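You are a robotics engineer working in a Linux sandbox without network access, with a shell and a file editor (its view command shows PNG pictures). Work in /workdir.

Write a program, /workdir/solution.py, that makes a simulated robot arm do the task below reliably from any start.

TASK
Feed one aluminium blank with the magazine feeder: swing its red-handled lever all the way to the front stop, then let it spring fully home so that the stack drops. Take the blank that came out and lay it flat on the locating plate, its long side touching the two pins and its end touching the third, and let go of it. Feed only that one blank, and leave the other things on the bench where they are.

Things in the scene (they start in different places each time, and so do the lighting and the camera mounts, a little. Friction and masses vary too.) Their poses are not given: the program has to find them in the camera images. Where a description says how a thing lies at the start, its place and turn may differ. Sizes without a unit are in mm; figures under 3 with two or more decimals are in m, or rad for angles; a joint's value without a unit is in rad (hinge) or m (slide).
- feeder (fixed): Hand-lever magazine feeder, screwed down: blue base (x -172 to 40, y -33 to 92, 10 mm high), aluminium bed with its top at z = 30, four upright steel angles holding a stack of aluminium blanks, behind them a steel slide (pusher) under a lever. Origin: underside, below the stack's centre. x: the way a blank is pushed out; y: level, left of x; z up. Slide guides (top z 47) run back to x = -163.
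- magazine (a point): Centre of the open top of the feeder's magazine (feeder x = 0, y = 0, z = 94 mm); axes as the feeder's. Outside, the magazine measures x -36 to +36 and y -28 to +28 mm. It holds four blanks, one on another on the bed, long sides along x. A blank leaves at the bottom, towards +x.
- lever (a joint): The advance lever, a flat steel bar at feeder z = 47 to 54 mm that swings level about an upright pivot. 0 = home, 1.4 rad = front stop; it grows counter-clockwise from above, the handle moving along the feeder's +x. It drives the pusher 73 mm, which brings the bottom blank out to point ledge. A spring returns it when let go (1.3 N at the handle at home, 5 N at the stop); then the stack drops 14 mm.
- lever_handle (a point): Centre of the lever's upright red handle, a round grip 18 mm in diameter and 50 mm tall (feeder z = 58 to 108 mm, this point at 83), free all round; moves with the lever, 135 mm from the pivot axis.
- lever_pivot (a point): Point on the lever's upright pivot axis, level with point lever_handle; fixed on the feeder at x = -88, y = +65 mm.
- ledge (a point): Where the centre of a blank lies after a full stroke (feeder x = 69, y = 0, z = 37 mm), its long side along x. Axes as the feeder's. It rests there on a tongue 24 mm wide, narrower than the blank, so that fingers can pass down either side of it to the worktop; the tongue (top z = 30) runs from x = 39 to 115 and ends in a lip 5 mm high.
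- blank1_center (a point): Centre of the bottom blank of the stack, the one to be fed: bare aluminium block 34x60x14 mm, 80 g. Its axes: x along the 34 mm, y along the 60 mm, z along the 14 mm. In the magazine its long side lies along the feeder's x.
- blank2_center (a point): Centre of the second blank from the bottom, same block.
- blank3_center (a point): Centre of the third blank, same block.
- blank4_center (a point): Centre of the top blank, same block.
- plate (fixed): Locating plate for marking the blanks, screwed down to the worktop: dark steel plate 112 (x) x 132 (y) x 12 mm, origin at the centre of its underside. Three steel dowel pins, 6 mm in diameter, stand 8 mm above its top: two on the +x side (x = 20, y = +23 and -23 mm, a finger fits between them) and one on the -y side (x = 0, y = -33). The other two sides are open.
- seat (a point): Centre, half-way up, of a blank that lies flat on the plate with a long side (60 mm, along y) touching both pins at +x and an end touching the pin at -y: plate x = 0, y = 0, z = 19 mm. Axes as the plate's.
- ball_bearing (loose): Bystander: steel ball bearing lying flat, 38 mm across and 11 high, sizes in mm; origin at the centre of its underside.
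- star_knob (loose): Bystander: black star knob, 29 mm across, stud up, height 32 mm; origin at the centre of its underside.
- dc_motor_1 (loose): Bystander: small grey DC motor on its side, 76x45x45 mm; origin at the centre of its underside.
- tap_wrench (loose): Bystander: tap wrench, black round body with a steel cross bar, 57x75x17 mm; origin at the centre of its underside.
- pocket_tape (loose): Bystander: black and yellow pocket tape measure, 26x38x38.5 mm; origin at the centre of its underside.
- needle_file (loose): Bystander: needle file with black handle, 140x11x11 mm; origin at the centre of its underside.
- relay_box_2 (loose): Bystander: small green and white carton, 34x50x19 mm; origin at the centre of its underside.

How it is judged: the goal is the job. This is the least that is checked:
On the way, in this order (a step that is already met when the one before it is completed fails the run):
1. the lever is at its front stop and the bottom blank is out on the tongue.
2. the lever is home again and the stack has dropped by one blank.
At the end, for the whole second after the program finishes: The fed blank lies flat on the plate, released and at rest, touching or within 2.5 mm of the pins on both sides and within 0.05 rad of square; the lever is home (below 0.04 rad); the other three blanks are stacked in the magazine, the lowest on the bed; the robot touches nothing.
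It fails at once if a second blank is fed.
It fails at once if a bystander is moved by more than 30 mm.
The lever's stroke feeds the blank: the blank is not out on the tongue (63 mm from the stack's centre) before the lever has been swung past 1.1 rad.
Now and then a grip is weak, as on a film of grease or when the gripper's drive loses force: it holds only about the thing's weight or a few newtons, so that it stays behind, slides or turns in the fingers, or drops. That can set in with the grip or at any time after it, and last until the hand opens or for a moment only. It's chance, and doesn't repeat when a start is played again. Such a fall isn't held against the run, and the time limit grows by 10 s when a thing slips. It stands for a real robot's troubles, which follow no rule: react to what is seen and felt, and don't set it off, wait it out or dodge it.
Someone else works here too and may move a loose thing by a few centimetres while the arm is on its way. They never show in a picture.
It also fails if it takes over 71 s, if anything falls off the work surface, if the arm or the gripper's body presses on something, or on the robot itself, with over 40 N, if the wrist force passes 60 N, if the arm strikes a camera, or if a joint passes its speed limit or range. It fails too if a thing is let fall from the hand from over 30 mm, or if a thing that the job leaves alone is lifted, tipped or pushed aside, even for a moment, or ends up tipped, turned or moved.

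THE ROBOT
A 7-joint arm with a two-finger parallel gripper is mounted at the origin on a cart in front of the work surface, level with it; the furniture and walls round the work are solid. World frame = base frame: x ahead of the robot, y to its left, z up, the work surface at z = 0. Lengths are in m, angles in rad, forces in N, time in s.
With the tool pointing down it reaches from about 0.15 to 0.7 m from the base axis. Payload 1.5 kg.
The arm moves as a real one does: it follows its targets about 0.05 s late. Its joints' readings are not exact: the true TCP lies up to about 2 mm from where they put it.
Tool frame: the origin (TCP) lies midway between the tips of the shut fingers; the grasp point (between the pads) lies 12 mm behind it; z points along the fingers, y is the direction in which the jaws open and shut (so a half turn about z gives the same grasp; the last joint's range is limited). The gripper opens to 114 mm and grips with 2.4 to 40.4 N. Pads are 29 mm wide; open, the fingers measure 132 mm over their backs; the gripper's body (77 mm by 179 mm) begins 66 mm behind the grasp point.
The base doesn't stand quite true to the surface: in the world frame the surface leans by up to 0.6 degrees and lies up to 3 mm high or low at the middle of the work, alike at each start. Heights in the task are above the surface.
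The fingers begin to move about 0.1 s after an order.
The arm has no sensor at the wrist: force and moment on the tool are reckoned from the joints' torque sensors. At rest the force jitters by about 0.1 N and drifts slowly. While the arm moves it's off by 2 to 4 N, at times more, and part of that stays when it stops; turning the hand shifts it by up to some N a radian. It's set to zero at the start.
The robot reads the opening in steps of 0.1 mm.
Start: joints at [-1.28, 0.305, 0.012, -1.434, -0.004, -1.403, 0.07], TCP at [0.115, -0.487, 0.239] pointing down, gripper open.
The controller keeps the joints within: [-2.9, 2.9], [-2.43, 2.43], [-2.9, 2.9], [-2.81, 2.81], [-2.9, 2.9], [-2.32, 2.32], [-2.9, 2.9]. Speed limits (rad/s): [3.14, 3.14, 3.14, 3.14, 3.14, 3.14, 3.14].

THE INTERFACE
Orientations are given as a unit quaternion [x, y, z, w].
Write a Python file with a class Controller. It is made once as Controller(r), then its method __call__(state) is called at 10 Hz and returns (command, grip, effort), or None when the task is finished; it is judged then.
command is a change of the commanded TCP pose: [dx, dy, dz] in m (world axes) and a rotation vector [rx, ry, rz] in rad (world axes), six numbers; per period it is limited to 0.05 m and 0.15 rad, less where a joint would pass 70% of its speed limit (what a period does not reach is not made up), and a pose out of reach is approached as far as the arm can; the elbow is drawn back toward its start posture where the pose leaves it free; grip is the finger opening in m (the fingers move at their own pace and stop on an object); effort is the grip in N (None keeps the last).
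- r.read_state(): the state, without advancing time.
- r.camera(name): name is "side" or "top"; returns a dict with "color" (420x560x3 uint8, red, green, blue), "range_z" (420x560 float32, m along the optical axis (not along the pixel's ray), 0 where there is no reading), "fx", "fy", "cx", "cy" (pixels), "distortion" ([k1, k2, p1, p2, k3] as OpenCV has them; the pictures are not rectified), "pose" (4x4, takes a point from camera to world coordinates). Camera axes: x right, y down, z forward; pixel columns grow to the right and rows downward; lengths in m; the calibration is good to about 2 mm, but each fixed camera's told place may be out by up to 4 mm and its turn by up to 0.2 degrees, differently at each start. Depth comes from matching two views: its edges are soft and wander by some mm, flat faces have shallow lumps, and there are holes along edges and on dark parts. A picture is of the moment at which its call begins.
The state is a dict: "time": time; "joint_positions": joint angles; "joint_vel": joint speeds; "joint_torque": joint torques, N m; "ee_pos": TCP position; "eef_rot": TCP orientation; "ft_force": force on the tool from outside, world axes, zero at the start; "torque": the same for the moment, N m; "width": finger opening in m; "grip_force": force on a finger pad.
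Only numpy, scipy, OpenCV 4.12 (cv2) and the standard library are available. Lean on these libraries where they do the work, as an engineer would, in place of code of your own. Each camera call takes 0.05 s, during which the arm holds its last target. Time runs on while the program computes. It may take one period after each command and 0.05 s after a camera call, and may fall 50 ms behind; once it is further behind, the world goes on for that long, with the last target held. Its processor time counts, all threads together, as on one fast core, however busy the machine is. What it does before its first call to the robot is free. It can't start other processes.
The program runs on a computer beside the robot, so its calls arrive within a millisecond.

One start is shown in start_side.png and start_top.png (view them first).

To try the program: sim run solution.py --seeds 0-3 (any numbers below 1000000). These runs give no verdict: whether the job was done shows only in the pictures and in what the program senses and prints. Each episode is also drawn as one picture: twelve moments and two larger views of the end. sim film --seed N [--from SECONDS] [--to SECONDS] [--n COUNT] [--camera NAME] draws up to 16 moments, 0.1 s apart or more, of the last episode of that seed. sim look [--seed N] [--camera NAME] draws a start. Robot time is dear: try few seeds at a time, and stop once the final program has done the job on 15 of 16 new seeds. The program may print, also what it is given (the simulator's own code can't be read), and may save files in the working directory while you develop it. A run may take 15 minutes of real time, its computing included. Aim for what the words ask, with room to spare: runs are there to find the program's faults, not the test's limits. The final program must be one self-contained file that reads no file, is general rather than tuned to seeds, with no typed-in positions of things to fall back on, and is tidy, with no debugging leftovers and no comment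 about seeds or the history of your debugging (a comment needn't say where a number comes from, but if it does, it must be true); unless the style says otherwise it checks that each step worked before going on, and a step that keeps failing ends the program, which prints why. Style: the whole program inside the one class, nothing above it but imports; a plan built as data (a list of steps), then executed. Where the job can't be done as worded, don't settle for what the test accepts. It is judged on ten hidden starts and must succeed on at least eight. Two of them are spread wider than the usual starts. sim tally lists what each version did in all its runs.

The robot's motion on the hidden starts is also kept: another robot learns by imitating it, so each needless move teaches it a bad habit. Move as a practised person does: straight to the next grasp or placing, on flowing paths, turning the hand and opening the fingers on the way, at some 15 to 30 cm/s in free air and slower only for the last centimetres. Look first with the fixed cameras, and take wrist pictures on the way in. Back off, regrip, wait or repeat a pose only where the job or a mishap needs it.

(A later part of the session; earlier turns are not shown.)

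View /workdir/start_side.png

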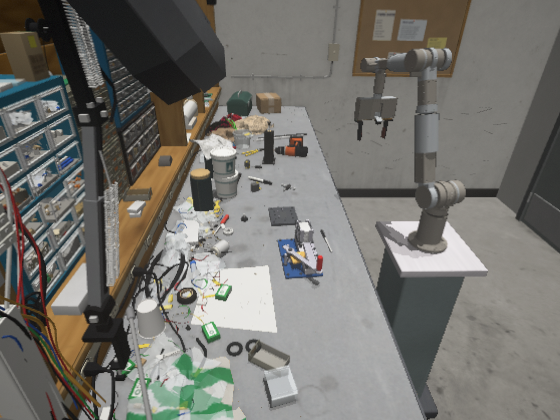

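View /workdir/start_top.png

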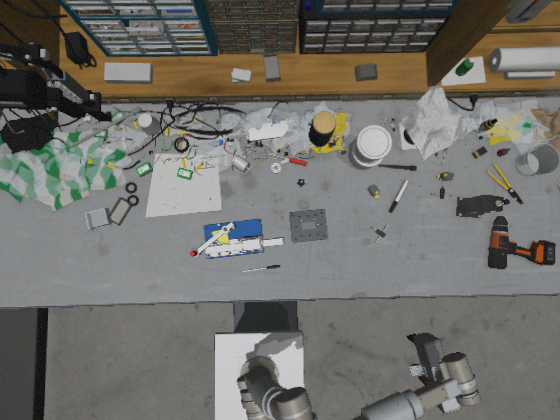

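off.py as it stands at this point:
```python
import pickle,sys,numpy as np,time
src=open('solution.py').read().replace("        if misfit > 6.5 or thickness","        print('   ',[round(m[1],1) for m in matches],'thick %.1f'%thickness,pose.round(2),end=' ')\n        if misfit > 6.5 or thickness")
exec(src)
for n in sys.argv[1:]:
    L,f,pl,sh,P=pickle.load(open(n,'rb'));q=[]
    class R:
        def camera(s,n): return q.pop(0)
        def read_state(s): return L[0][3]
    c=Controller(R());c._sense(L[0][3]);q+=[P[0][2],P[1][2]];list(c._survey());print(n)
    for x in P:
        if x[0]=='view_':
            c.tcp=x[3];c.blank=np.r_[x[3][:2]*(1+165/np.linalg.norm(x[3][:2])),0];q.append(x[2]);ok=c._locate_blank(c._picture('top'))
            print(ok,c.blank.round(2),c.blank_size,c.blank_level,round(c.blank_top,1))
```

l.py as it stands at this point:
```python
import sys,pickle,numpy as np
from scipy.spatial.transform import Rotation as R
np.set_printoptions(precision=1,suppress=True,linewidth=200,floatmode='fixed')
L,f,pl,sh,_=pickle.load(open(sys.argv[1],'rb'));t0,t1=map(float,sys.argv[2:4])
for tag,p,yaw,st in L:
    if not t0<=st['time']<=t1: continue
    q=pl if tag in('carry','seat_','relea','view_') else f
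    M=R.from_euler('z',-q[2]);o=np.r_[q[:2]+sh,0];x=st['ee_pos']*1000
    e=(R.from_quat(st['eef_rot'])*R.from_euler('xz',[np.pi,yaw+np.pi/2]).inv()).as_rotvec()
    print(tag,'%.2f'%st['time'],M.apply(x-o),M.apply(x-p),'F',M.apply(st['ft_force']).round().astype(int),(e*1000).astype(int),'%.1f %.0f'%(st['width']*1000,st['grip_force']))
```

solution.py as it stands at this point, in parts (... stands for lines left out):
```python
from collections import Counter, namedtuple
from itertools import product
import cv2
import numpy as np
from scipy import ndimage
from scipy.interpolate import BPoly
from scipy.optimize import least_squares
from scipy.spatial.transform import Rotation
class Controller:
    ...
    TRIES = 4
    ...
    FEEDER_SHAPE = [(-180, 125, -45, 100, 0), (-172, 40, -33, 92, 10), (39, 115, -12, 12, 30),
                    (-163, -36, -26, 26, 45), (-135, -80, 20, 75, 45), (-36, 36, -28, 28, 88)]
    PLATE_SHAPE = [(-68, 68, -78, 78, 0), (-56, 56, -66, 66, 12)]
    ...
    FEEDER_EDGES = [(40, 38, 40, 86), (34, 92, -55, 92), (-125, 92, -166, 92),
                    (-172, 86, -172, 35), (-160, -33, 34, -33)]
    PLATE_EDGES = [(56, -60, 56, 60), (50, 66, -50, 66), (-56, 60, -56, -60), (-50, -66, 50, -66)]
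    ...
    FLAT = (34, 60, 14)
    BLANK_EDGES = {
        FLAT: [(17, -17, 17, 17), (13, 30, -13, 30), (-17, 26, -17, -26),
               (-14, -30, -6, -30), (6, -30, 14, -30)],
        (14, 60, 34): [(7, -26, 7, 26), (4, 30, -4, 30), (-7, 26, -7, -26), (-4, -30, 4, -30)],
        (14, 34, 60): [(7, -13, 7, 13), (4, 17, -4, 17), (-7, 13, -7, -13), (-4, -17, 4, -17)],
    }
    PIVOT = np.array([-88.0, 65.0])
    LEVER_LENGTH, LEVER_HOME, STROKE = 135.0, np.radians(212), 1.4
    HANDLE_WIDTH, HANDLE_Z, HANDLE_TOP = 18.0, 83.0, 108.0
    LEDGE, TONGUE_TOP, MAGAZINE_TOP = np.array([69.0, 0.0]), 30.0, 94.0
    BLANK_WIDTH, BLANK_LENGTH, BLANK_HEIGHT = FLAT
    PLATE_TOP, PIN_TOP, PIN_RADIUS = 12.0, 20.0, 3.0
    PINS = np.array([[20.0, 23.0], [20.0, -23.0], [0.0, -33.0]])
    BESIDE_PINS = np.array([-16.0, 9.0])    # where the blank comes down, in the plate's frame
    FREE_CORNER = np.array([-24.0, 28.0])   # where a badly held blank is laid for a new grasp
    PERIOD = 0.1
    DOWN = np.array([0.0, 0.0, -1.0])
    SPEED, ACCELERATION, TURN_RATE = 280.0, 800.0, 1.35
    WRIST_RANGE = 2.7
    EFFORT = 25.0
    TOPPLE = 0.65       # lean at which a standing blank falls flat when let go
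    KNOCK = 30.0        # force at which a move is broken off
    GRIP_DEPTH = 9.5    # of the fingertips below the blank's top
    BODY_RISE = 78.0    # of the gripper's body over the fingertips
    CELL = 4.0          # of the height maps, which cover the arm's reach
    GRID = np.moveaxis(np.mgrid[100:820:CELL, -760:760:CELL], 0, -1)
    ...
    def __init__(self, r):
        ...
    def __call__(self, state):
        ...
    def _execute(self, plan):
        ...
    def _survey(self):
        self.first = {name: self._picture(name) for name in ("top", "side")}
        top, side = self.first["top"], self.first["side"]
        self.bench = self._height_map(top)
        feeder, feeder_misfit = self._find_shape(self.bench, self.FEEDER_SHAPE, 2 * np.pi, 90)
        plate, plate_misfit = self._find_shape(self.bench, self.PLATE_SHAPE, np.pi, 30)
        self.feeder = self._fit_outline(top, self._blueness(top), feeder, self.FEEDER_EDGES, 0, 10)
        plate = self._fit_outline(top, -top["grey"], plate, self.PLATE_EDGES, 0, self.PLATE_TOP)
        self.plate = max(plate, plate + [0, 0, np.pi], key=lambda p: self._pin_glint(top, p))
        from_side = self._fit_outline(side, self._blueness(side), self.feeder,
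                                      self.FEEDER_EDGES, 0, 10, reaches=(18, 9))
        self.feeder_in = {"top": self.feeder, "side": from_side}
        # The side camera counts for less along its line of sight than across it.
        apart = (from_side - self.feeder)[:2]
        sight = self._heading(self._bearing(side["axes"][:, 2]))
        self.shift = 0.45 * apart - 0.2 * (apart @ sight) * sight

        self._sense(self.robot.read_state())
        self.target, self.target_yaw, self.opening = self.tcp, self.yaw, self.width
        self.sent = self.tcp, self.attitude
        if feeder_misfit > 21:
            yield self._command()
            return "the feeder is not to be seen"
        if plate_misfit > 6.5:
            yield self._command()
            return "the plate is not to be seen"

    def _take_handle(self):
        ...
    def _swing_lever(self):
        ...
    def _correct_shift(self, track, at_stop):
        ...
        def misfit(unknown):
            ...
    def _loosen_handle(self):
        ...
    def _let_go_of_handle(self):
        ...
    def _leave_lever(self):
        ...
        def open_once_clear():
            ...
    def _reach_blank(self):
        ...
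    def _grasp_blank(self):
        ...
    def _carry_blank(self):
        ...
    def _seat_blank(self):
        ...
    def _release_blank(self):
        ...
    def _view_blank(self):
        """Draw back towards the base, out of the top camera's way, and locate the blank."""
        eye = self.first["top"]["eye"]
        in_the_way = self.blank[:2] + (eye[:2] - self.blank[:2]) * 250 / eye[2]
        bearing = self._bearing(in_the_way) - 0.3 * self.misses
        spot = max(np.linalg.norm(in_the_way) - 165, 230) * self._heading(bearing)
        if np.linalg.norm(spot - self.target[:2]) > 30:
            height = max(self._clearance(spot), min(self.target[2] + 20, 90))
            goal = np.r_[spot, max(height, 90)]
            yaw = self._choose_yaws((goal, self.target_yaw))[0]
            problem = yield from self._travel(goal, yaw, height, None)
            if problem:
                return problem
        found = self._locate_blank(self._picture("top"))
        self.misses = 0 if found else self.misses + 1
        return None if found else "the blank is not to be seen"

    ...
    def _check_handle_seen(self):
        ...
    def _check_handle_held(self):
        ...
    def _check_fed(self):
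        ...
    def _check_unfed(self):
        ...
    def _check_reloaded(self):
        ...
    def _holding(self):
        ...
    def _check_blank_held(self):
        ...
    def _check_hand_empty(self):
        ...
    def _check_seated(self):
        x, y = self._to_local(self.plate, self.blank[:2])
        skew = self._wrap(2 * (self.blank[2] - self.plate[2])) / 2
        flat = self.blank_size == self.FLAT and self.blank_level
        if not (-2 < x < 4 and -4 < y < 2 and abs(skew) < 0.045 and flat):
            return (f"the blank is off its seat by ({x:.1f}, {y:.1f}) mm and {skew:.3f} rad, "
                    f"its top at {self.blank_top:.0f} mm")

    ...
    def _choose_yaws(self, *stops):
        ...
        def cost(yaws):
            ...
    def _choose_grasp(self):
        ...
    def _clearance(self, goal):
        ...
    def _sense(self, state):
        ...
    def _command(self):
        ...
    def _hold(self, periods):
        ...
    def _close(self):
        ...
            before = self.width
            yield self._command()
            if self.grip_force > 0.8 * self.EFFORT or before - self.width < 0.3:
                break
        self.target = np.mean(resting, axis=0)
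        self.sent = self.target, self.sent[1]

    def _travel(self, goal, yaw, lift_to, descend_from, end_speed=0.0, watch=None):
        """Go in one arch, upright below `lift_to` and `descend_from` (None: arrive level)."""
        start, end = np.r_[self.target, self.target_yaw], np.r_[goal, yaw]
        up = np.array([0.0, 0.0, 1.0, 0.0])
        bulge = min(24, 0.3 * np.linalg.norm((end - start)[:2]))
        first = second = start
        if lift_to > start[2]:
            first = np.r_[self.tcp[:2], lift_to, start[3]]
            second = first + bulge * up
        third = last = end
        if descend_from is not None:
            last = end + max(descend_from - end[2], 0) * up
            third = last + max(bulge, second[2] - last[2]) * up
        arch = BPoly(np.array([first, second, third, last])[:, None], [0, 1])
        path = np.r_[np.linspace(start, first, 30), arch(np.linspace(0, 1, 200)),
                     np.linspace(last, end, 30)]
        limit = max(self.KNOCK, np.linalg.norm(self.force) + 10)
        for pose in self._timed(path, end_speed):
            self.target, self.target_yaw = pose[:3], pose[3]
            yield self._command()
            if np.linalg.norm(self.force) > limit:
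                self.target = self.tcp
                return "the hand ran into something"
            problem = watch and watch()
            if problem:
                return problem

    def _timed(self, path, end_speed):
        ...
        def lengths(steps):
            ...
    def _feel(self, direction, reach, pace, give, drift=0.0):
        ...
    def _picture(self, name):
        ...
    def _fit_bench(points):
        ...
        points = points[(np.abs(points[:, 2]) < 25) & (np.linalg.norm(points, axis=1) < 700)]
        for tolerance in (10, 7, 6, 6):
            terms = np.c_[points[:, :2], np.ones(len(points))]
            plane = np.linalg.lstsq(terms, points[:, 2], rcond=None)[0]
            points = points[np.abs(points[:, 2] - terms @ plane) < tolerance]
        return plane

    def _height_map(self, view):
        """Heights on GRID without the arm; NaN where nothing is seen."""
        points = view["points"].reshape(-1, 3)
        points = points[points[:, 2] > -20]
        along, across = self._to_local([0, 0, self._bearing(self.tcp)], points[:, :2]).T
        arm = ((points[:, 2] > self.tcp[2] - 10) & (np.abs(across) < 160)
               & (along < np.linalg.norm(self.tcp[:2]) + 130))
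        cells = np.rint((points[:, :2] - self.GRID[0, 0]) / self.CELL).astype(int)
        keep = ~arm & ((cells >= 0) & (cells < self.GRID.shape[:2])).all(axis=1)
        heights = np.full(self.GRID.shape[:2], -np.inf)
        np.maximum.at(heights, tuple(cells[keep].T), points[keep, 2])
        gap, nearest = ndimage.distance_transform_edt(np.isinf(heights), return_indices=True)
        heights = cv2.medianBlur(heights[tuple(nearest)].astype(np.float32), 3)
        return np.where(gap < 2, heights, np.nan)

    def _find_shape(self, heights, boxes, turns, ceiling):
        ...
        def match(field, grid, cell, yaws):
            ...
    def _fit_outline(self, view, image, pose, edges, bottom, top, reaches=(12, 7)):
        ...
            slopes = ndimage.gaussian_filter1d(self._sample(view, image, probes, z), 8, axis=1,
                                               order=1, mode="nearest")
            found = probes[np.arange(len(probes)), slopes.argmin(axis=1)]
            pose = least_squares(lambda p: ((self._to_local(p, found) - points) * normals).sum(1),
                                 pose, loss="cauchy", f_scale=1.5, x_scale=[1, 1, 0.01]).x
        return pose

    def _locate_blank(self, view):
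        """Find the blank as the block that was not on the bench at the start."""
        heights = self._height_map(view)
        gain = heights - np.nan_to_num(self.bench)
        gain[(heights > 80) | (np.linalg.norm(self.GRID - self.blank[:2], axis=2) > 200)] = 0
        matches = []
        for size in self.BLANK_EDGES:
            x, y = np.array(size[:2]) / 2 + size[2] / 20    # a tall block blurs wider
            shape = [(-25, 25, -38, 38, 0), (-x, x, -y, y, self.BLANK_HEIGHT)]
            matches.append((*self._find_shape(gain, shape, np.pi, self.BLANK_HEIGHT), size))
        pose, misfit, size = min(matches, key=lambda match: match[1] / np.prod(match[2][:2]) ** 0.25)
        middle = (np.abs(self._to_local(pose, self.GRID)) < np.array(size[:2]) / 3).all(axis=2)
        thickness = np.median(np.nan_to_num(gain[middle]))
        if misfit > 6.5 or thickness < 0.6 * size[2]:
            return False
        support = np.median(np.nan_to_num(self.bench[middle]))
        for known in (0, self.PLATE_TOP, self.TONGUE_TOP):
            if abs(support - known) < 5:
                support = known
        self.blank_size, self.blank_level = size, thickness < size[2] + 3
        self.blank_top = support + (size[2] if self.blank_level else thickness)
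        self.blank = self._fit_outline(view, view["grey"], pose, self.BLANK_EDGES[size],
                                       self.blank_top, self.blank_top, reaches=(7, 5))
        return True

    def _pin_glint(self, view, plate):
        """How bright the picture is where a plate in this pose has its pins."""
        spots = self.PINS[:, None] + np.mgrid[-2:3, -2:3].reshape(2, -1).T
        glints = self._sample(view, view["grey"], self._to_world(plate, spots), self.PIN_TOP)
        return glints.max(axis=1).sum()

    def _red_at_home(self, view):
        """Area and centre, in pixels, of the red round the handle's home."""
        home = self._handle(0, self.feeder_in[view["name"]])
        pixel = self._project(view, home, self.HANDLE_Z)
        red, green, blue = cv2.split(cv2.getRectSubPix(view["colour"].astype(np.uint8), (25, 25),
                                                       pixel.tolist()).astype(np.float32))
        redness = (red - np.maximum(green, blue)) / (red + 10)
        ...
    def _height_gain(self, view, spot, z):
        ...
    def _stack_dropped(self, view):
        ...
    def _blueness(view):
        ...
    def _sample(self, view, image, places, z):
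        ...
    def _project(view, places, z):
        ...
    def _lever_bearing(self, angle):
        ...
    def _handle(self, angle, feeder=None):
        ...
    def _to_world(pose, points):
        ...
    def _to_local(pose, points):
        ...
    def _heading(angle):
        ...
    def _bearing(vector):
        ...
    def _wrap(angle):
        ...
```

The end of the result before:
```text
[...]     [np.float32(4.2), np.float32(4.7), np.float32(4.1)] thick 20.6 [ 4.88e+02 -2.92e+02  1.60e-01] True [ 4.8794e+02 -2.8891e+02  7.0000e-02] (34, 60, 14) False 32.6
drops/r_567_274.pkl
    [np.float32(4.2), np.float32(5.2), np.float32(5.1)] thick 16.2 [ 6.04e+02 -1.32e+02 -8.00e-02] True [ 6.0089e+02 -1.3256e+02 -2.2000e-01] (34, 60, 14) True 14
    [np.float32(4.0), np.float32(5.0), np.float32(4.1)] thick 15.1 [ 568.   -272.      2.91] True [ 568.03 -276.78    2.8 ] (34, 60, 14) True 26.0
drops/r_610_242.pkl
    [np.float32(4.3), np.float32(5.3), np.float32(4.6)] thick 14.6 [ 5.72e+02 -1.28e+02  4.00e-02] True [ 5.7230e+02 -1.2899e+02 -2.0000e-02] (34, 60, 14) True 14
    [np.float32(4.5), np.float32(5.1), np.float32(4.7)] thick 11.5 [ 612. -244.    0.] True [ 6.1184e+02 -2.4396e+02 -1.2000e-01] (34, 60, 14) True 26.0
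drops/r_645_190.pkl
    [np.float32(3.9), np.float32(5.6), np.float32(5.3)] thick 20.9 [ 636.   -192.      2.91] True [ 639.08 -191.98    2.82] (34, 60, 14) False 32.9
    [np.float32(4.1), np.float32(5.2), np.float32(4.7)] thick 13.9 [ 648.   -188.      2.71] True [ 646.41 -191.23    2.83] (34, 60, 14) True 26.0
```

```bash
cd /workdir; python3 - <<'E'
s=open('solution.py').read()
def R(a,b):
    global s
    assert s.count(a)==1,a
    s=s.replace(a,b)
def F(name,nxt,b):
    global s
    i=s.index('    def '+name+'(');j=s.index('    def '+nxt+'(');s=s[:i]+b+'\n'+s[j:]
F('_locate_blank','_pin_glint','''    def _locate_blank(self, view):
        """Find the blank as the nearest pale block that was not on the bench at the start."""
        heights = self._height_map(view)
        bench = np.nan_to_num(self.bench)
        gain = heights - bench
        arm = ndimage.binary_dilation((heights > 80) & (gain > 30), iterations=4)
        labels, count = ndimage.label(ndimage.binary_opening((gain > 8) & ~arm, np.ones((3, 3))))
        blobs = []
        for blob in (labels == label for label in range(1, count + 1)):
            cells = self.GRID[blob]
            distance = np.linalg.norm(cells.mean(axis=0) - self.blank[:2])
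            breadth, length = np.sqrt(12 * np.linalg.eigvalsh(np.cov(cells.T)))
            paleness = np.median(self._sample(view, view["grey"], cells[None], heights[blob]))
            for size in self.BLANK_EDGES:
                blur = size[2] / 8
                misfit = np.hypot(breadth - size[0] - blur, length - size[1] - blur)
                if distance < 220 and misfit < 16 and gain[blob].max() > 0.8 * size[2]:
                    blobs.append((misfit + distance / 15 - paleness / 10, size, cells))
        if not blobs:
            return False
        _, size, cells = min(blobs, key=lambda candidate: candidate[0])
        pose = np.r_[cells.mean(axis=0), self._bearing(np.linalg.eigh(np.cov(cells.T))[1][:, 0])]
        middle = (np.abs(self._to_local(pose, self.GRID)) < np.array(size[:2]) / 3).all(axis=2)
        thickness, support = np.nanmedian(gain[middle]), np.median(bench[middle])
        for known in (0, self.PLATE_TOP, self.TONGUE_TOP):
            if abs(support - known) < 5:
                support = known
        self.blank_size, self.blank_level = size, thickness < size[2] + 3.5
        self.blank_top = support + (size[2] if self.blank_level else thickness)
        self.blank = self._fit_outline(view, view["grey"], pose, self.BLANK_EDGES[size],
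                                       self.blank_top, self.blank_top, reaches=(7, 5))
        return True
''')
R("flat = self.blank_size == self.FLAT and self.blank_level","flat = self.blank_top < self.PLATE_TOP + self.BLANK_HEIGHT + 6")
R('''    def _travel(self''','''    def _regrip(self, z):
        """Loosen the fingers on a blank that is resting on something, and shut them at `z`."""
        self.opening = self.grasp.span + 8
        yield from self._hold(2)
        self.target = np.r_[self.target[:2], z]
        yield from self._hold(2)
        yield from self._close()

    def _travel(self''')
open('solution.py','w').write(s)
o=open('off.py').read().split('\n')
o[1]='''src=open('solution.py').read().replace("            for size in self.BLANK_EDGES:","            print('     blob',np.round([distance,breadth,length,paleness,gain[blob].max()]))\\n            for size in self.BLANK_EDGES:").replace("        for known in","        print('  ',pose.round(2),'%.1f'%thickness,end=' ')\\n        for known in")'''
open('off.py','w').write('\n'.join(o))
E
python3 off.py drops/*.pkl
```

```text
drops/r_419_122.pkl
     blob [416.  12.  12. 152.  34.]
     blob [432.  12.  12. 145.  13.]
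     blob [575.  12.  12. 142.  18.]
     blob [281.  15.  20. 154.  81.]
     blob [277.  13.  20. 153.  41.]
     blob [283.  13.  28. 151.  44.]
     blob [265.  12.  12. 153.  31.]
     blob [198.  15.  36.  80.  79.]
     blob [241.  12.  16. 147.  36.]
     blob [152.  15.  32.  83.  51.]
     blob [146.  13.  36. 151.  34.]
     blob [119.  12.  12. 112.  55.]
     blob [ 85.  14.  37. 151.  69.]
     blob [ 69.  12.  12. 173.  44.]
     blob [ 26.  40.  59. 218.  37.]
     blob [509.  12.  12.  87.  21.]
   [594.49  39.95  -3.06] 18.2 True [589.67  42.77  -3.26] (34, 60, 14) False 48.2
     blob [353.  12.  12. 225.  57.]
     blob [305.  20.  34. 130.  81.]
     blob [333.  12.  12. 219.  70.]
     blob [296.  13.  17. 230.  61.]
     blob [281.  12.  12. 120.  39.]
     blob [305.  12.  20. 191.  42.]
     blob [168.  15.  22. 149.  71.]
     blob [100.  12.  12.  82.  29.]
     blob [ 14.  30.  47. 219.  18.]
   [ 420.   -122.04   -2.71] 13.8 True [ 419.85 -122.63   -2.79] (34, 60, 14) True 26.0
drops/r_421_333.pkl
     blob [281.  12.  12. 100.  29.]
     blob [240.  12.  16. 110.  26.]
     blob [187.  12.  12. 125.  21.]
     blob [201.  12.  16. 118.  14.]
     blob [109.  12.  12. 153.  34.]
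     blob [ 46.  21.  54. 208.  30.]
   [ 440.57 -158.23    2.4 ] 25.5 True [ 441.18 -160.86    2.4 ] (14, 60, 34) True 34
     blob [242.  12.  12. 119.  69.]
     blob [173.  12.  25.  88.  40.]
     blob [155.  13.  17.  93.  36.]
     blob [ 95.  12.  12. 125.  68.]
     blob [ 14.  18.  56. 211.  30.]
   [ 438.29 -155.81   -0.87] 24.7 True [ 438.79 -158.24   -0.77] (14, 60, 34) True 34
     blob [348.  12.  16. 193.  34.]
     blob [261.  12.  21.  60.  59.]
     blob [204.  14.  17.  92.  67.]
     blob [166.  16.  36.  83.  73.]
     blob [236.  12.  12. 105.  56.]
     blob [179.  12.  21. 149.  55.]
     blob [147.  12.  12. 128.  40.]
     blob [ 17.  20.  51. 206.  28.]
     blob [371.  14.  24. 151.  29.]
   [ 432.19 -153.65   -0.89] 27.1 True [ 437.08 -155.14   -0.82] (14, 60, 34) True 34
     blob [294.  21.  22.  81.  78.]
     blob [189.  12.  12.  95.  35.]
     blob [ 15.  20.  55. 207.  30.]
     blob [207.  12.  24. 140.  30.]
   [ 434.33 -150.69   -0.86] 25.9 True [ 435.14 -152.11   -0.82] (14, 60, 34) True 34
drops/r_492_276.pkl
     blob [404.  14.  57. 101.  54.]
     blob [347.  12.  20. 186.  55.]
     blob [280.  12.  16.  96.  40.]
     blob [189.  23.  39. 145.  74.]
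     blob [220.  12.  16. 142.  52.]
     blob [163.  12.  20.  69.  53.]
     blob [124.  12.  16. 145.  71.]
     blob [91. 15. 27. 69. 47.]
     blob [ 11.  37.  54. 214.  29.]
     blob [285.  12.  24. 112.  25.]
   [ 491.19 -190.15   -2.48] 22.4 True [ 495.51 -191.25   -2.77] (34, 60, 14) False 22.4
     blob [392.  12.  21. 203.  49.]
     blob [386.  12.  12.  85.  42.]
     blob [288.  12.  12. 173.   8.]
     blob [318.  12.  12.  59.  52.]
     blob [240.  13.  24. 227.  79.]
     blob [150.  12.  16. 145.  40.]
     blob [162.  14.  17.  71.  45.]
     blob [118.  12.  29. 146.  52.]
     blob [175.  12.  20.  70.  38.]
     blob [ 37.  34.  64. 217.  27.]
     blob [359.  12.  20. 113.  27.]
   [ 488.62 -291.68   -3.05] 20.7 True [ 487.85 -289.06   -3.06] (34, 60, 14) False 32.7
drops/r_567_274.pkl
     blob [478.  12.  24. 211.  49.]
     blob [345.  12.  12.  93.   9.]
     blob [287.  19.  57. 157.  56.]
     blob [251.  12.  29. 150.  33.]
     blob [263.  14.  33. 100.  56.]
     blob [198.  13.  42. 157.  54.]
     blob [178.  12.  12. 159.  37.]
     blob [152.  21.  41. 154.  75.]
     blob [210.  15.  20.  97.  68.]
     blob [165.  12.  16.  92.  31.]
     blob [ 43.  34.  55. 213.  20.]
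     blob [304.  12.  12. 121.  12.]
   [ 601.81 -136.62    3.04] 16.5 True [ 600.54 -132.22    2.91] (34, 60, 14) True 14
     blob [497.  12.  12. 212.  32.]
     blob [448.  14.  17. 156.  60.]
     blob [472.  12.  16. 213.  48.]
     blob [425.  12.  12. 155.  52.]
     blob [454.  12.  12. 167.  24.]
     blob [249.  15.  19. 155.  78.]
     blob [206.  13.  17. 153.  50.]
     blob [235.  14.  20.  95.  43.]
     blob [243.  12.  12. 164.  52.]
     blob [169.  12.  16. 162.  46.]
     blob [155.  12.  12. 146.  15.]
     blob [120.  13.  51. 158.  54.]
     blob [198.  12.  12. 101.  72.]
     blob [ 67.  12.  16. 173.  48.]
     blob [ 69.  12.  12. 145.  81.]
     blob [ 32.  32.  53. 214.  18.]
   [ 567.85 -271.51    2.87] 15.1 True [ 568.02 -276.78    2.8 ] (34, 60, 14) True 26.0
drops/r_610_242.pkl
     blob [470.  12.  12. 131.  40.]
     blob [446.  12.  12. 113.  63.]
     blob [354.  12.  12.  67.  74.]
     blob [324.  12.  12.  62.  38.]
     blob [281.  16.  21. 137.  47.]
     blob [281.  12.  16.  84.  70.]
     blob [281.  13.  37.  85.  37.]
     blob [209.  12.  12. 141.  41.]
     blob [235.  14.  53. 144.  41.]
     blob [161.  16.  45. 145.  79.]
     blob [166.  12.  16.  85.  69.]
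     blob [337.  12.  12.  99.  15.]
     blob [ 35.  36.  55. 215.  19.]
     blob [682.  12.  16. 165.  18.]
   [ 570.99 -126.11   -3.13] 14.5 True [ 572.04 -129.06   -3.16] (34, 60, 14) True 14
     blob [491.  12.  12. 191.  42.]
     blob [477.  12.  12.  80.  43.]
     blob [269.  14.  27. 144.  47.]
     blob [227.  14.  17. 144.  34.]
     blob [244.  12.  12.  82.  45.]
     blob [193.  16.  39. 145.  75.]
     blob [250.  12.  20.  82.  41.]
     blob [232.  12.  12. 143.  45.]
     blob [212.  12.  12. 143.  67.]
     blob [124.  12.  12. 156.  46.]
     blob [126.  12.  12.  81.  30.]
     blob [ 83.  12.  21. 141.  30.]
     blob [ 31.  30.  57. 215.  17.]
   [ 608.85 -241.79    3.12] 11.6 True [ 611.82 -244.36    3.02] (34, 60, 14) True 26.0
drops/r_645_190.pkl
     blob [507.  13.  20. 161.  41.]
     blob [512.  13.  24. 142.  47.]
     blob [472.  12.  12. 202.  46.]
     blob [442.  12.  12.  50.  32.]
     blob [340.  12.  12. 108.  40.]
     blob [291.  17.  27. 109.  50.]
     blob [254.  13.  28. 146.  72.]
     blob [212.  15.  33. 162.  64.]
     blob [256.  18.  26. 167.  48.]
     blob [192.  15.  31. 169.  59.]
     blob [163.  12.  12. 166.  46.]
     blob [ 77.  12.  12. 167.  46.]
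     blob [ 64.  12.  12. 143.  24.]
     blob [ 37.  34.  55. 216.  27.]
     blob [373.  12.  12. 165.  32.]
   [ 636.52 -192.28    2.75] 20.7 True [ 639.11 -191.98    2.82] (34, 60, 14) False 32.7
     blob [516.  12.  12. 168.  21.]
     blob [482.  14.  17. 203.  71.]
     blob [337.  12.  16. 148.  55.]
     blob [286.  14.  20. 110.  51.]
     blob [257.  16.  40. 165.  62.]
     blob [183.  14.  28. 172.  55.]
     blob [244.  12.  20. 168.  31.]
     blob [145.  12.  12. 155.  48.]
     blob [ 31.  33.  56. 216.  18.]
     blob [380.  12.  12. 160.  41.]
   [ 645.76 -189.63    2.69] 14.0 True [ 646.39 -191.22    2.84] (34, 60, 14) True 26.0
```

```bash
cd /workdir; python3 - <<'E'
s=open('solution.py').read()
def R(a,b):
    global s
    assert s.count(a)==1,a
    s=s.replace(a,b)
R('''        heights = self._height_map(view)
        bench = np.nan_to_num(self.bench)
        gain = heights - bench
        arm = ndimage.binary_dilation((heights > 80) & (gain > 30), iterations=4)
        labels, count = ndimage.label(ndimage.binary_opening((gain > 8) & ~arm, np.ones((3, 3))))
''','''        arm = view["points"][..., 2] - np.fmax(self.first["top"]["points"][..., 2], 0) > 80
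        heights = self._height_map(view["points"][~ndimage.binary_dilation(arm, iterations=6)])
        bench = np.nan_to_num(self.bench)
        gain = ndimage.gaussian_filter(np.nan_to_num(heights - bench), 0.6)
        labels, count = ndimage.label(ndimage.binary_opening(gain > 7, np.ones((3, 3))))
''')
R('''            paleness = np.median(self._sample(view, view["grey"], cells[None], heights[blob]))
''','''            paleness = np.median(self._sample(view, view["grey"], cells[None], (bench + gain)[blob]))
''')
R('''        thickness, support = np.nanmedian(gain[middle]), np.median(bench[middle])
''','''        support = np.median(bench[middle])
''')
R('''        self.blank_size, self.blank_level = size, thickness''','''        thickness = min(np.median(gain[middle]), np.median((bench + gain)[middle]) - support)
        self.blank_size, self.blank_level = size, thickness''')
R("reaches=(7, 5))","reaches=(9, 6, 5))")
R("gain[blob].max() > 0.8 * size[2]","gain[blob].max() > 0.65 * size[2]")
R("misfit < 16","misfit < 20")
R("self.bench = self._height_map(top)",'self.bench = self._height_map(top["points"])')
R('''    def _height_map(self, view):''','''    def _height_map(self, points):''')
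R('''        points = view["points"].reshape(-1, 3)
        points = points[points[:, 2] > -20]''','''        points = points[points[..., 2] > -20]''')
open('solution.py','w').write(s)
o=open('off.py').read().replace("        for known in","        self.blank_size, self.blank_level = size")
open('off.py','w').write(o)
E
python3 off.py drops/*.pkl; cat solution.py tail.py t_drop.py > drop.py; sim run drop.py --seeds 2-3
```

```text
drops/r_419_122.pkl
     blob [577.  12.  16. 144.  17.]
     blob [ 25.  44.  63. 216.  35.]
     blob [507.  15.  29.  93.  16.]
   [593.11  40.28  -2.96] 14.7 True [590.16  45.4   -3.27] (34, 60, 14) True 44.0
     blob [ 14.  31.  51. 219.  16.]
     blob [260.  12.  24. 104.  25.]
     blob [664.  12.  12. 178. 467.]
     blob [407.  12.  12. 141. 100.]
     blob [642.  12.  41. 144.  95.]
     blob [381.  12.  20. 137.  22.]
   [ 419.02 -120.04   -2.67] 13.5 True [ 419.85 -122.68   -2.79] (34, 60, 14) True 26.0
drops/r_421_333.pkl
     blob [236.  12.  12. 146.  23.]
     blob [ 47.  22.  56. 202.  28.]
     blob [101.  12.  12. 108.  18.]
     blob [338.  18.  43. 152.  30.]
     blob [669.  12.  12.  80.  14.]
     blob [639.  12.  12.  83.  21.]
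     blob [566.  12.  12. 124.  10.]
   [ 438.99 -159.29   -0.79] 24.1 True [ 441.19 -160.84   -0.74] (14, 60, 34) True 34
     blob [ 16.  19.  61. 205.  27.]
     blob [393.  12.  12. 149.  29.]
     blob [332.  12.  12. 119.  12.]
     blob [471.  13.  23.  95.  33.]
     blob [656.  12.  12. 161.  71.]
   [ 436.11 -157.56   -0.85] 23.1 True [ 438.77 -158.27   -0.77] (14, 60, 34) True 34
     blob [ 17.  21.  50. 205.  27.]
   [ 432.54 -153.79   -0.9 ] 25.1 True [ 437.02 -155.19   -0.81] (14, 60, 34) True 34
     blob [ 16.  21.  55. 204.  29.]
     blob [207.  12.  24. 139.  24.]
     blob [352.  12.  12.  71.  30.]
     blob [369.  14.  20. 151.  19.]
     blob [372.  12.  12. 158.  11.]
   [ 433.51 -151.19   -0.86] 24.6 True [ 435.17 -152.09   -0.83] (14, 60, 34) True 34
drops/r_492_276.pkl
     blob [ 11.  39.  58. 213.  26.]
     blob [287.  12.  28. 109.  21.]
     blob [515.  12.  16. 194. 490.]
     blob [684.  12.  12. 178. 391.]
     blob [401.  12.  12. 177. 132.]
     blob [415.  12.  12. 144.  31.]
   [ 491.69 -190.03   -2.43] 22.4 True [ 495.49 -191.1    -2.77] (34, 60, 14) False 22.4
     blob [ 37.  35.  64. 217.  25.]
     blob [359.  12.  28. 111.  22.]
     blob [387.  12.  12. 106.  14.]
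   [ 488.9  -291.94   -3.03] 19.4 True [ 487.84 -289.22   -3.06] (34, 60, 14) False 31.4
drops/r_567_274.pkl
     blob [166.  12.  12.  99.   8.]
     blob [ 43.  35.  57. 213.  19.]
     blob [304.  12.  12. 123.  11.]
     blob [293.  13.  30. 119.  16.]
   [ 602.14 -135.65    3.03] 14.3 True [ 600.52 -132.28    2.91] (34, 60, 14) True 14
     blob [ 33.  34.  55. 213.  17.]
     blob [282.  12.  20.  91.  21.]
     blob [192.  20.  27. 190.  12.]
     blob [307.  12.  28. 105.  17.]
   [ 568.46 -271.97    2.89] 14.6 True [ 568.01 -276.8     2.8 ] (34, 60, 14) True 26.0
drops/r_610_242.pkl
     blob [337.  12.  12.  99.  13.]
     blob [ 36.  39.  57. 215.  17.]
     blob [682.  12.  16. 170.  15.]
   [ 571.69 -127.38    3.1 ] 11.2 True [ 572.07 -129.08    3.13] (34, 60, 14) True 14
     blob [ 32.  33.  57. 216.  15.]
   [ 610.03 -242.17    3.09] 11.7 True [ 611.79 -244.37    3.02] (34, 60, 14) True 26.0
drops/r_645_190.pkl
     blob [506.  15.  19. 115.  42.]
     blob [ 38.  36.  57. 216.  25.]
     blob [875.  12.  12. 167.  10.]
     blob [435.  12.  12. 163.  71.]
     blob [650.  12.  12. 161.   9.]
   [ 636.74 -193.48    2.83] 18.9 True [ 639.31 -192.15    2.82] (34, 60, 14) False 30.9
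     blob [482.  12.  16. 110.  45.]
     blob [ 32.  36.  60. 216.  16.]
   [ 647.29 -188.74    2.71] 12.9 True [ 646.39 -191.24    2.84] (34, 60, 14) True 26.0
seed 2: ran (24.47 s, 0.23 s of it while the program computed)
  peaks (forces smoothed over 0.04 s; joint_speed as a share of its limit): {'wrist_N': 20.26, 'joint_speed': 0.58}
  printed:
    shift [1.2 1.2] [-0.4 -3.3] feeder [462.36  21.85   4.55] plate [ 4.2194e+02 -3.3312e+02  2.2000e-01]
    INJECT early
    'carry the blank' failed at 9.2 s: the fingers are 40 mm apart, so not holding the blank.
     found: feeder [143.8  29.5] plate [ 89.9 193.3] yaw 2.64 top 60.0 grasp [ 0.   0.  50.5] [-2.07 34.   58.   50.5 ]
    felt tcp [-25.5  29.1] z 76.7 off 0.9 yaw -0.008 q7 1.55
    'seat the blank' failed at 14.4 s: the blank must first be laid flat and grasped about its middle.
     found: feeder [350.   -6.5] plate [-20.8  15.7] yaw -2.92 top 26.0 grasp [ 0.   0.  16.5] [-2.92 34.   48.    4.5 ]
    felt tcp [-2.1 -0.3] z 16.1 off -0.7 yaw -0.001 q7 0.72
    seen [0.6 0.3] -0.005 26.0
    data/r_421_333.pkl
seed 3: ran (19.8 s, 0.2 s of it while the program computed)
  peaks (forces smoothed over 0.04 s; joint_speed as a share of its limit): {'wrist_N': 13.3, 'joint_speed': 0.51}
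  printed:
    shift [ 0.  -0.8] [2.1 1.9] feeder [522.93  92.07   4.65] plate [ 4.9240e+02 -2.7612e+02  7.0000e-02]
    INJECT edge
    'carry the blank' failed at 10.0 s: the fingers are 40 mm apart, so not holding the blank.
     found: feeder [282.3 -11.4] plate [ 8.5 86.7] yaw -2.84 top 22.0 grasp [ 0.   0.  13.5] [ 0.3  34.   58.    5.47]
    felt tcp [-1.9  0.7] z 15.3 off -0.2 yaw -0.003 q7 -2.08
    seen [ 0.3 -0.9] -0.03 26.0
    data/r_492_276.pkl
seed 2 drawn, picture: /workdir/pics/film_31_2.png
seed 3 drawn, picture: /workdir/pics/film_31_3.png
2 run
```

```bash
cd /workdir; cat > t_weak.py <<'E'

Dbg=Controller
class Controller(Dbg):
    def hook(s,o):
        return (o[0],o[1],2.4) if s.tag=='swing' else o
E
cat solution.py tail.py t_weak.py > weak.py; sim run weak.py --seeds 3 | grep -v drawn; python3 l.py data/r_492_276.pkl 5.3 8; cat solution.py tail.py > dbg.py; sim run dbg.py --seeds 100-109 | grep -v drawn
```

```text
seed 3: ran (15.3 s, 0.25 s of it while the program computed)
  peaks (forces smoothed over 0.04 s; joint_speed as a share of its limit): {'wrist_N': 25.15, 'joint_speed': 0.49}
  printed:
    shift [ 0.  -0.8] [4.3 0.9] feeder [522.93  92.07   4.65] plate [ 4.9240e+02 -2.7612e+02  7.0000e-02]
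    felt tcp [-4.1  5.1] z 17.0 off 0.6 yaw -0.006 q7 1.06
    seen [ 0.3 -0.7] -0.027 26.0
    data/r_492_276.pkl
1 run
swing 5.35 [-152.7  -57.1   85.1] [-15.5   8.6  -0.2] F [-3  3 -2] [  5  -7 -54] 18.1 2
swing 5.45 [-137.9  -63.8   85.1] [-16.9   6.9  -0.2] F [-3  3 -1] [  7  -6 -53] 18.1 2
swing 5.55 [-122.6  -68.6   85.1] [-18.2   5.1  -0.2] F [-5  1 -1] [  8  -5 -53] 18.2 2
swing 5.65 [-106.7  -71.5   85.1] [-19.1   3.2  -0.2] F [-6  0 -1] [  8  -4 -51] 20.6 2
swing 5.75 [-89.6 -72.2  85.0] [-20.1   1.6  -0.3] F [-4 -1 -1] [  8  -3 -46] 32.2 2
swing 5.85 [-71.1 -71.8  84.8] [-24.0  -0.8  -0.4] F [-5 -3  0] [ 9  0 26] 54.3 3
swing 5.95 [-46.3 -71.3  84.7] [-26.4  -5.0  -0.6] F [-4 -5  0] [ 6  9 26] 93.4 2
swing 6.05 [-17.6 -67.7  83.7] [-32.9  -7.9  -1.6] F [-8 -8  1] [ 9 14 34] 114.2 3
swing 6.15 [ 11.4 -60.4  83.3] [-25.5  -6.4  -2.0] F [-14  -6  -2] [15 11 25] 114.2 9
swing 6.25 [ 11.4 -59.8  82.6] [-27.8  -7.6  -2.7] F [-18  -7  -4] [27 11 35] 114.2 10
swing 6.35 [ 11.5 -59.6  82.5] [-30.1  -9.4  -2.7] F [-20  -9  -5] [29 14 39] 114.2 10
leave 6.50 [  0.3 -59.8  82.5] [-26.2  -4.9  -1.4] F [-20  -9   0] [35 10 42] 91.7 10
leave 6.60 [  2.9 -60.4  83.2] [-21.1  -5.0  -3.4] F [-11  -5   0] [17 10 35] 98.7 6
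leave 6.70 [  7.3 -60.7  85.4] [-9.1 -3.9 -9.3] F [-4 -2 -8] [ 4 13 25] 109.4 2
leave 6.80 [  2.7 -60.2  95.8] [ -2.4  -1.3 -11.1] F [-3 -3 -7] [ 0  9 15] 113.5 2
leave 6.90 [ -4.6 -59.1 109.0] [-5.7 -0.1 -6.9] F [-3 -3 -2] [ 0  3 21] 113.9 0
leave 7.00 [  1.8 -55.3 118.0] [-2.6  0.9 -1.9] F [ 0 -2  0] [-7 -1 36] 114.0 0
leave 7.10 [  7.6 -52.3 123.2] [-1.8 -0.4  0.4] F [ 2 -2 -3] [-8 -2 50] 107.0 0
leave 7.20 [ 13.6 -47.9 126.8] [-1.5 -1.0  2.0] F [ 0  0 -1] [-8 -1 60] 96.3 0
leave 7.30 [ 19.4 -42.8 128.5] [-1.3 -0.8  2.8] F [ 0 -2 -3] [-8 -1 54] 85.0 0
leave 7.40 [ 25.2 -37.9 129.3] [-1.3 -0.9  3.1] F [ 0  0 -2] [-8 -1 52] 73.7 0
leave 7.50 [ 30.9 -33.1 129.4] [-1.3 -1.0  3.4] F [ 0  1 -1] [-7  0 51] 62.5 0
leave 7.60 [ 36.5 -28.1 129.1] [-1.3 -1.0  3.6] F [ 0 -1 -2] [-7  0 51] 58.5 0
leave 7.70 [ 42.2 -23.2 128.2] [-1.4 -1.1  3.9] F [ 1 -1 -1] [-6  1 51] 58.0 0
leave 7.80 [ 47.8 -18.3 126.7] [-1.4 -1.1  4.2] F [ 1  1 -2] [-6  2 51] 58.0 0
leave 7.90 [ 53.5 -13.4 124.5] [-1.5 -1.2  4.6] F [ 1  0 -1] [-5  2 51] 58.0 0
leave 8.00 [ 59.2  -8.9 121.2] [-1.4 -1.6  5.3] F [ 1  0 -2] [-4  4 51] 58.0 0
seed 100: ran (14.87 s, 0.23 s of it while the program computed)
  peaks (forces smoothed over 0.04 s; joint_speed as a share of its limit): {'wrist_N': 15.94, 'joint_speed': 0.5}
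  printed:
    shift [1.5 1.1] [3.9 5.1] feeder [520.99  31.93   4.77] plate [ 6.1934e+02 -1.2958e+02  5.0000e-02]
    felt tcp [-1.2 -2.8] z 13.6 off -0.7 yaw -0.006 q7 -1.71
    seen [ 1.9 -0.7] -0.024 26.0
    data/r_619_129.pkl
seed 101: ran (16.0 s, 0.25 s of it while the program computed)
  peaks (forces smoothed over 0.04 s; joint_speed as a share of its limit): {'wrist_N': 16.68, 'joint_speed': 0.52}
  printed:
    shift [-1.  -0.1] [ 1.1 -1.5] feeder [457.5 200.3   4.8] plate [ 5.4241e+02 -2.2152e+02 -2.0000e-02]
    felt tcp [-2.1  3.1] z 16.4 off -2.8 yaw -0.005 q7 -1.86
    seen [ 1.5 -2.3] -0.007 26.0
    data/r_542_221.pkl
seed 102: ran (15.52 s, 0.27 s of it while the program computed)
  peaks (forces smoothed over 0.04 s; joint_speed as a share of its limit): {'wrist_N': 14.66, 'joint_speed': 0.52}
  printed:
    shift [-2.5 -2.1] [-2.1 -4.1] feeder [548.45 136.56   4.83] plate [ 571.34 -244.05    5.98]
    felt tcp [-2.7  2.2] z 16.5 off -2.3 yaw -0.004 q7 -1.59
    seen [1.3 0.1] 0.011 26.0
    data/r_571_244.pkl
seed 103: ran (21.27 s, 0.23 s of it while the program computed)
  peaks (forces smoothed over 0.04 s; joint_speed as a share of its limit): {'wrist_N': 23.99, 'joint_speed': 0.53}
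  printed:
    shift [-1.8 -0.5] [ 1.  -8.9] feeder [547.16  17.81   4.86] plate [ 5.9164e+02 -3.6644e+02 -1.0000e-01]
    felt tcp [-1.2  3.1] z 16.7 off -0.7 yaw -0.003 q7 -1.92
    seen [0.6 3.1] -0.02 26.0
    'withdraw' failed at 13.8 s: the blank is off its seat by (0.6, 3.1) mm and -0.020 rad, its top at 26 mm.
    felt tcp [-1.3 -0.7] z 15.9 off -0.3 yaw -0.006 q7 -1.93
    seen [ 0.7 -1.4] -0.017 26.0
    data/r_591_366.pkl
seed 104: ran (15.7 s, 0.25 s of it while the program computed)
  peaks (forces smoothed over 0.04 s; joint_speed as a share of its limit): {'wrist_N': 15.01, 'joint_speed': 0.5}
  printed:
    shift [ 0.8 -1. ] [ 5.8 -1. ] feeder [607.89  34.03   4.52] plate [ 425.8  -317.74    6.06]
    felt tcp [-1.7 -0.9] z 16.5 off 0.9 yaw -0.007 q7 -1.90
    seen [ 1.  -1.7] -0.009 26.0
    data/r_425_317.pkl
seed 105: ran (15.46 s, 0.21 s of it while the program computed)
  peaks (forces smoothed over 0.04 s; joint_speed as a share of its limit): {'wrist_N': 21.45, 'joint_speed': 0.55}
  printed:
    shift [-2.1 -3.3] [-1.4 -9.7] feeder [450.95 109.39   4.71] plate [ 642.56 -243.79    6.19]
    felt tcp [-1.2  2.2] z 16.7 off -1.1 yaw -0.002 q7 -1.75
    seen [ 1.2 -1.7] -0.038 26.0
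    data/r_642_243.pkl
seed 106: ran (15.37 s, 0.23 s of it while the program computed)
  peaks (forces smoothed over 0.04 s; joint_speed as a share of its limit): {'wrist_N': 16.31, 'joint_speed': 0.51}
  printed:
    shift [ 1.4 -1. ] [3.7 0.7] feeder [532.14  93.57   4.7 ] plate [ 429.2  -261.14    5.96]
    felt tcp [-2.3 -0. ] z 17.9 off -1.6 yaw -0.003 q7 -1.73
    seen [ 0.  -1.3] -0.013 26.0
    data/r_429_261.pkl
seed 107: ran (15.16 s, 0.21 s of it while the program computed)
  peaks (forces smoothed over 0.04 s; joint_speed as a share of its limit): {'wrist_N': 15.01, 'joint_speed': 0.49}
  printed:
    shift [0.5 0.5] [0.8 2.8] feeder [618.23 123.28   4.9 ] plate [ 5.3783e+02 -1.3709e+02  3.4000e-01]
    felt tcp [-0.9  3.1] z 16.5 off -2.0 yaw -0.002 q7 -2.05
    seen [ 1.8 -0.9] -0.011 26.0
    data/r_537_137.pkl
seed 108: ran (15.9 s, 0.25 s of it while the program computed)
  peaks (forces smoothed over 0.04 s; joint_speed as a share of its limit): {'wrist_N': 16.26, 'joint_speed': 0.48}
  printed:
    shift [1.4 0.9] [1.9 3.2] feeder [611.84 137.3    4.65] plate [ 4.3272e+02 -2.4835e+02  3.2000e-01]
    felt tcp [-1.9  1.4] z 16.5 off 0.4 yaw -0.001 q7 -2.32
    seen [ 0.4 -0.5] -0.009 26.0
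    data/r_432_248.pkl
seed 109: ran (14.7 s, 0.25 s of it while the program computed)
  peaks (forces smoothed over 0.04 s; joint_speed as a share of its limit): {'wrist_N': 12.91, 'joint_speed': 0.5}
  printed:
    shift [0.9 2.8] [4.5 7.1] feeder [582.36  18.72   4.67] plate [ 547.09 -187.15    6.01]
    felt tcp [-2. -1.] z 16.5 off -0.6 yaw 0.001 q7 -1.52
    seen [ 0.5 -0.8] -0.015 26.0
    data/r_547_187.pkl
10 run
```

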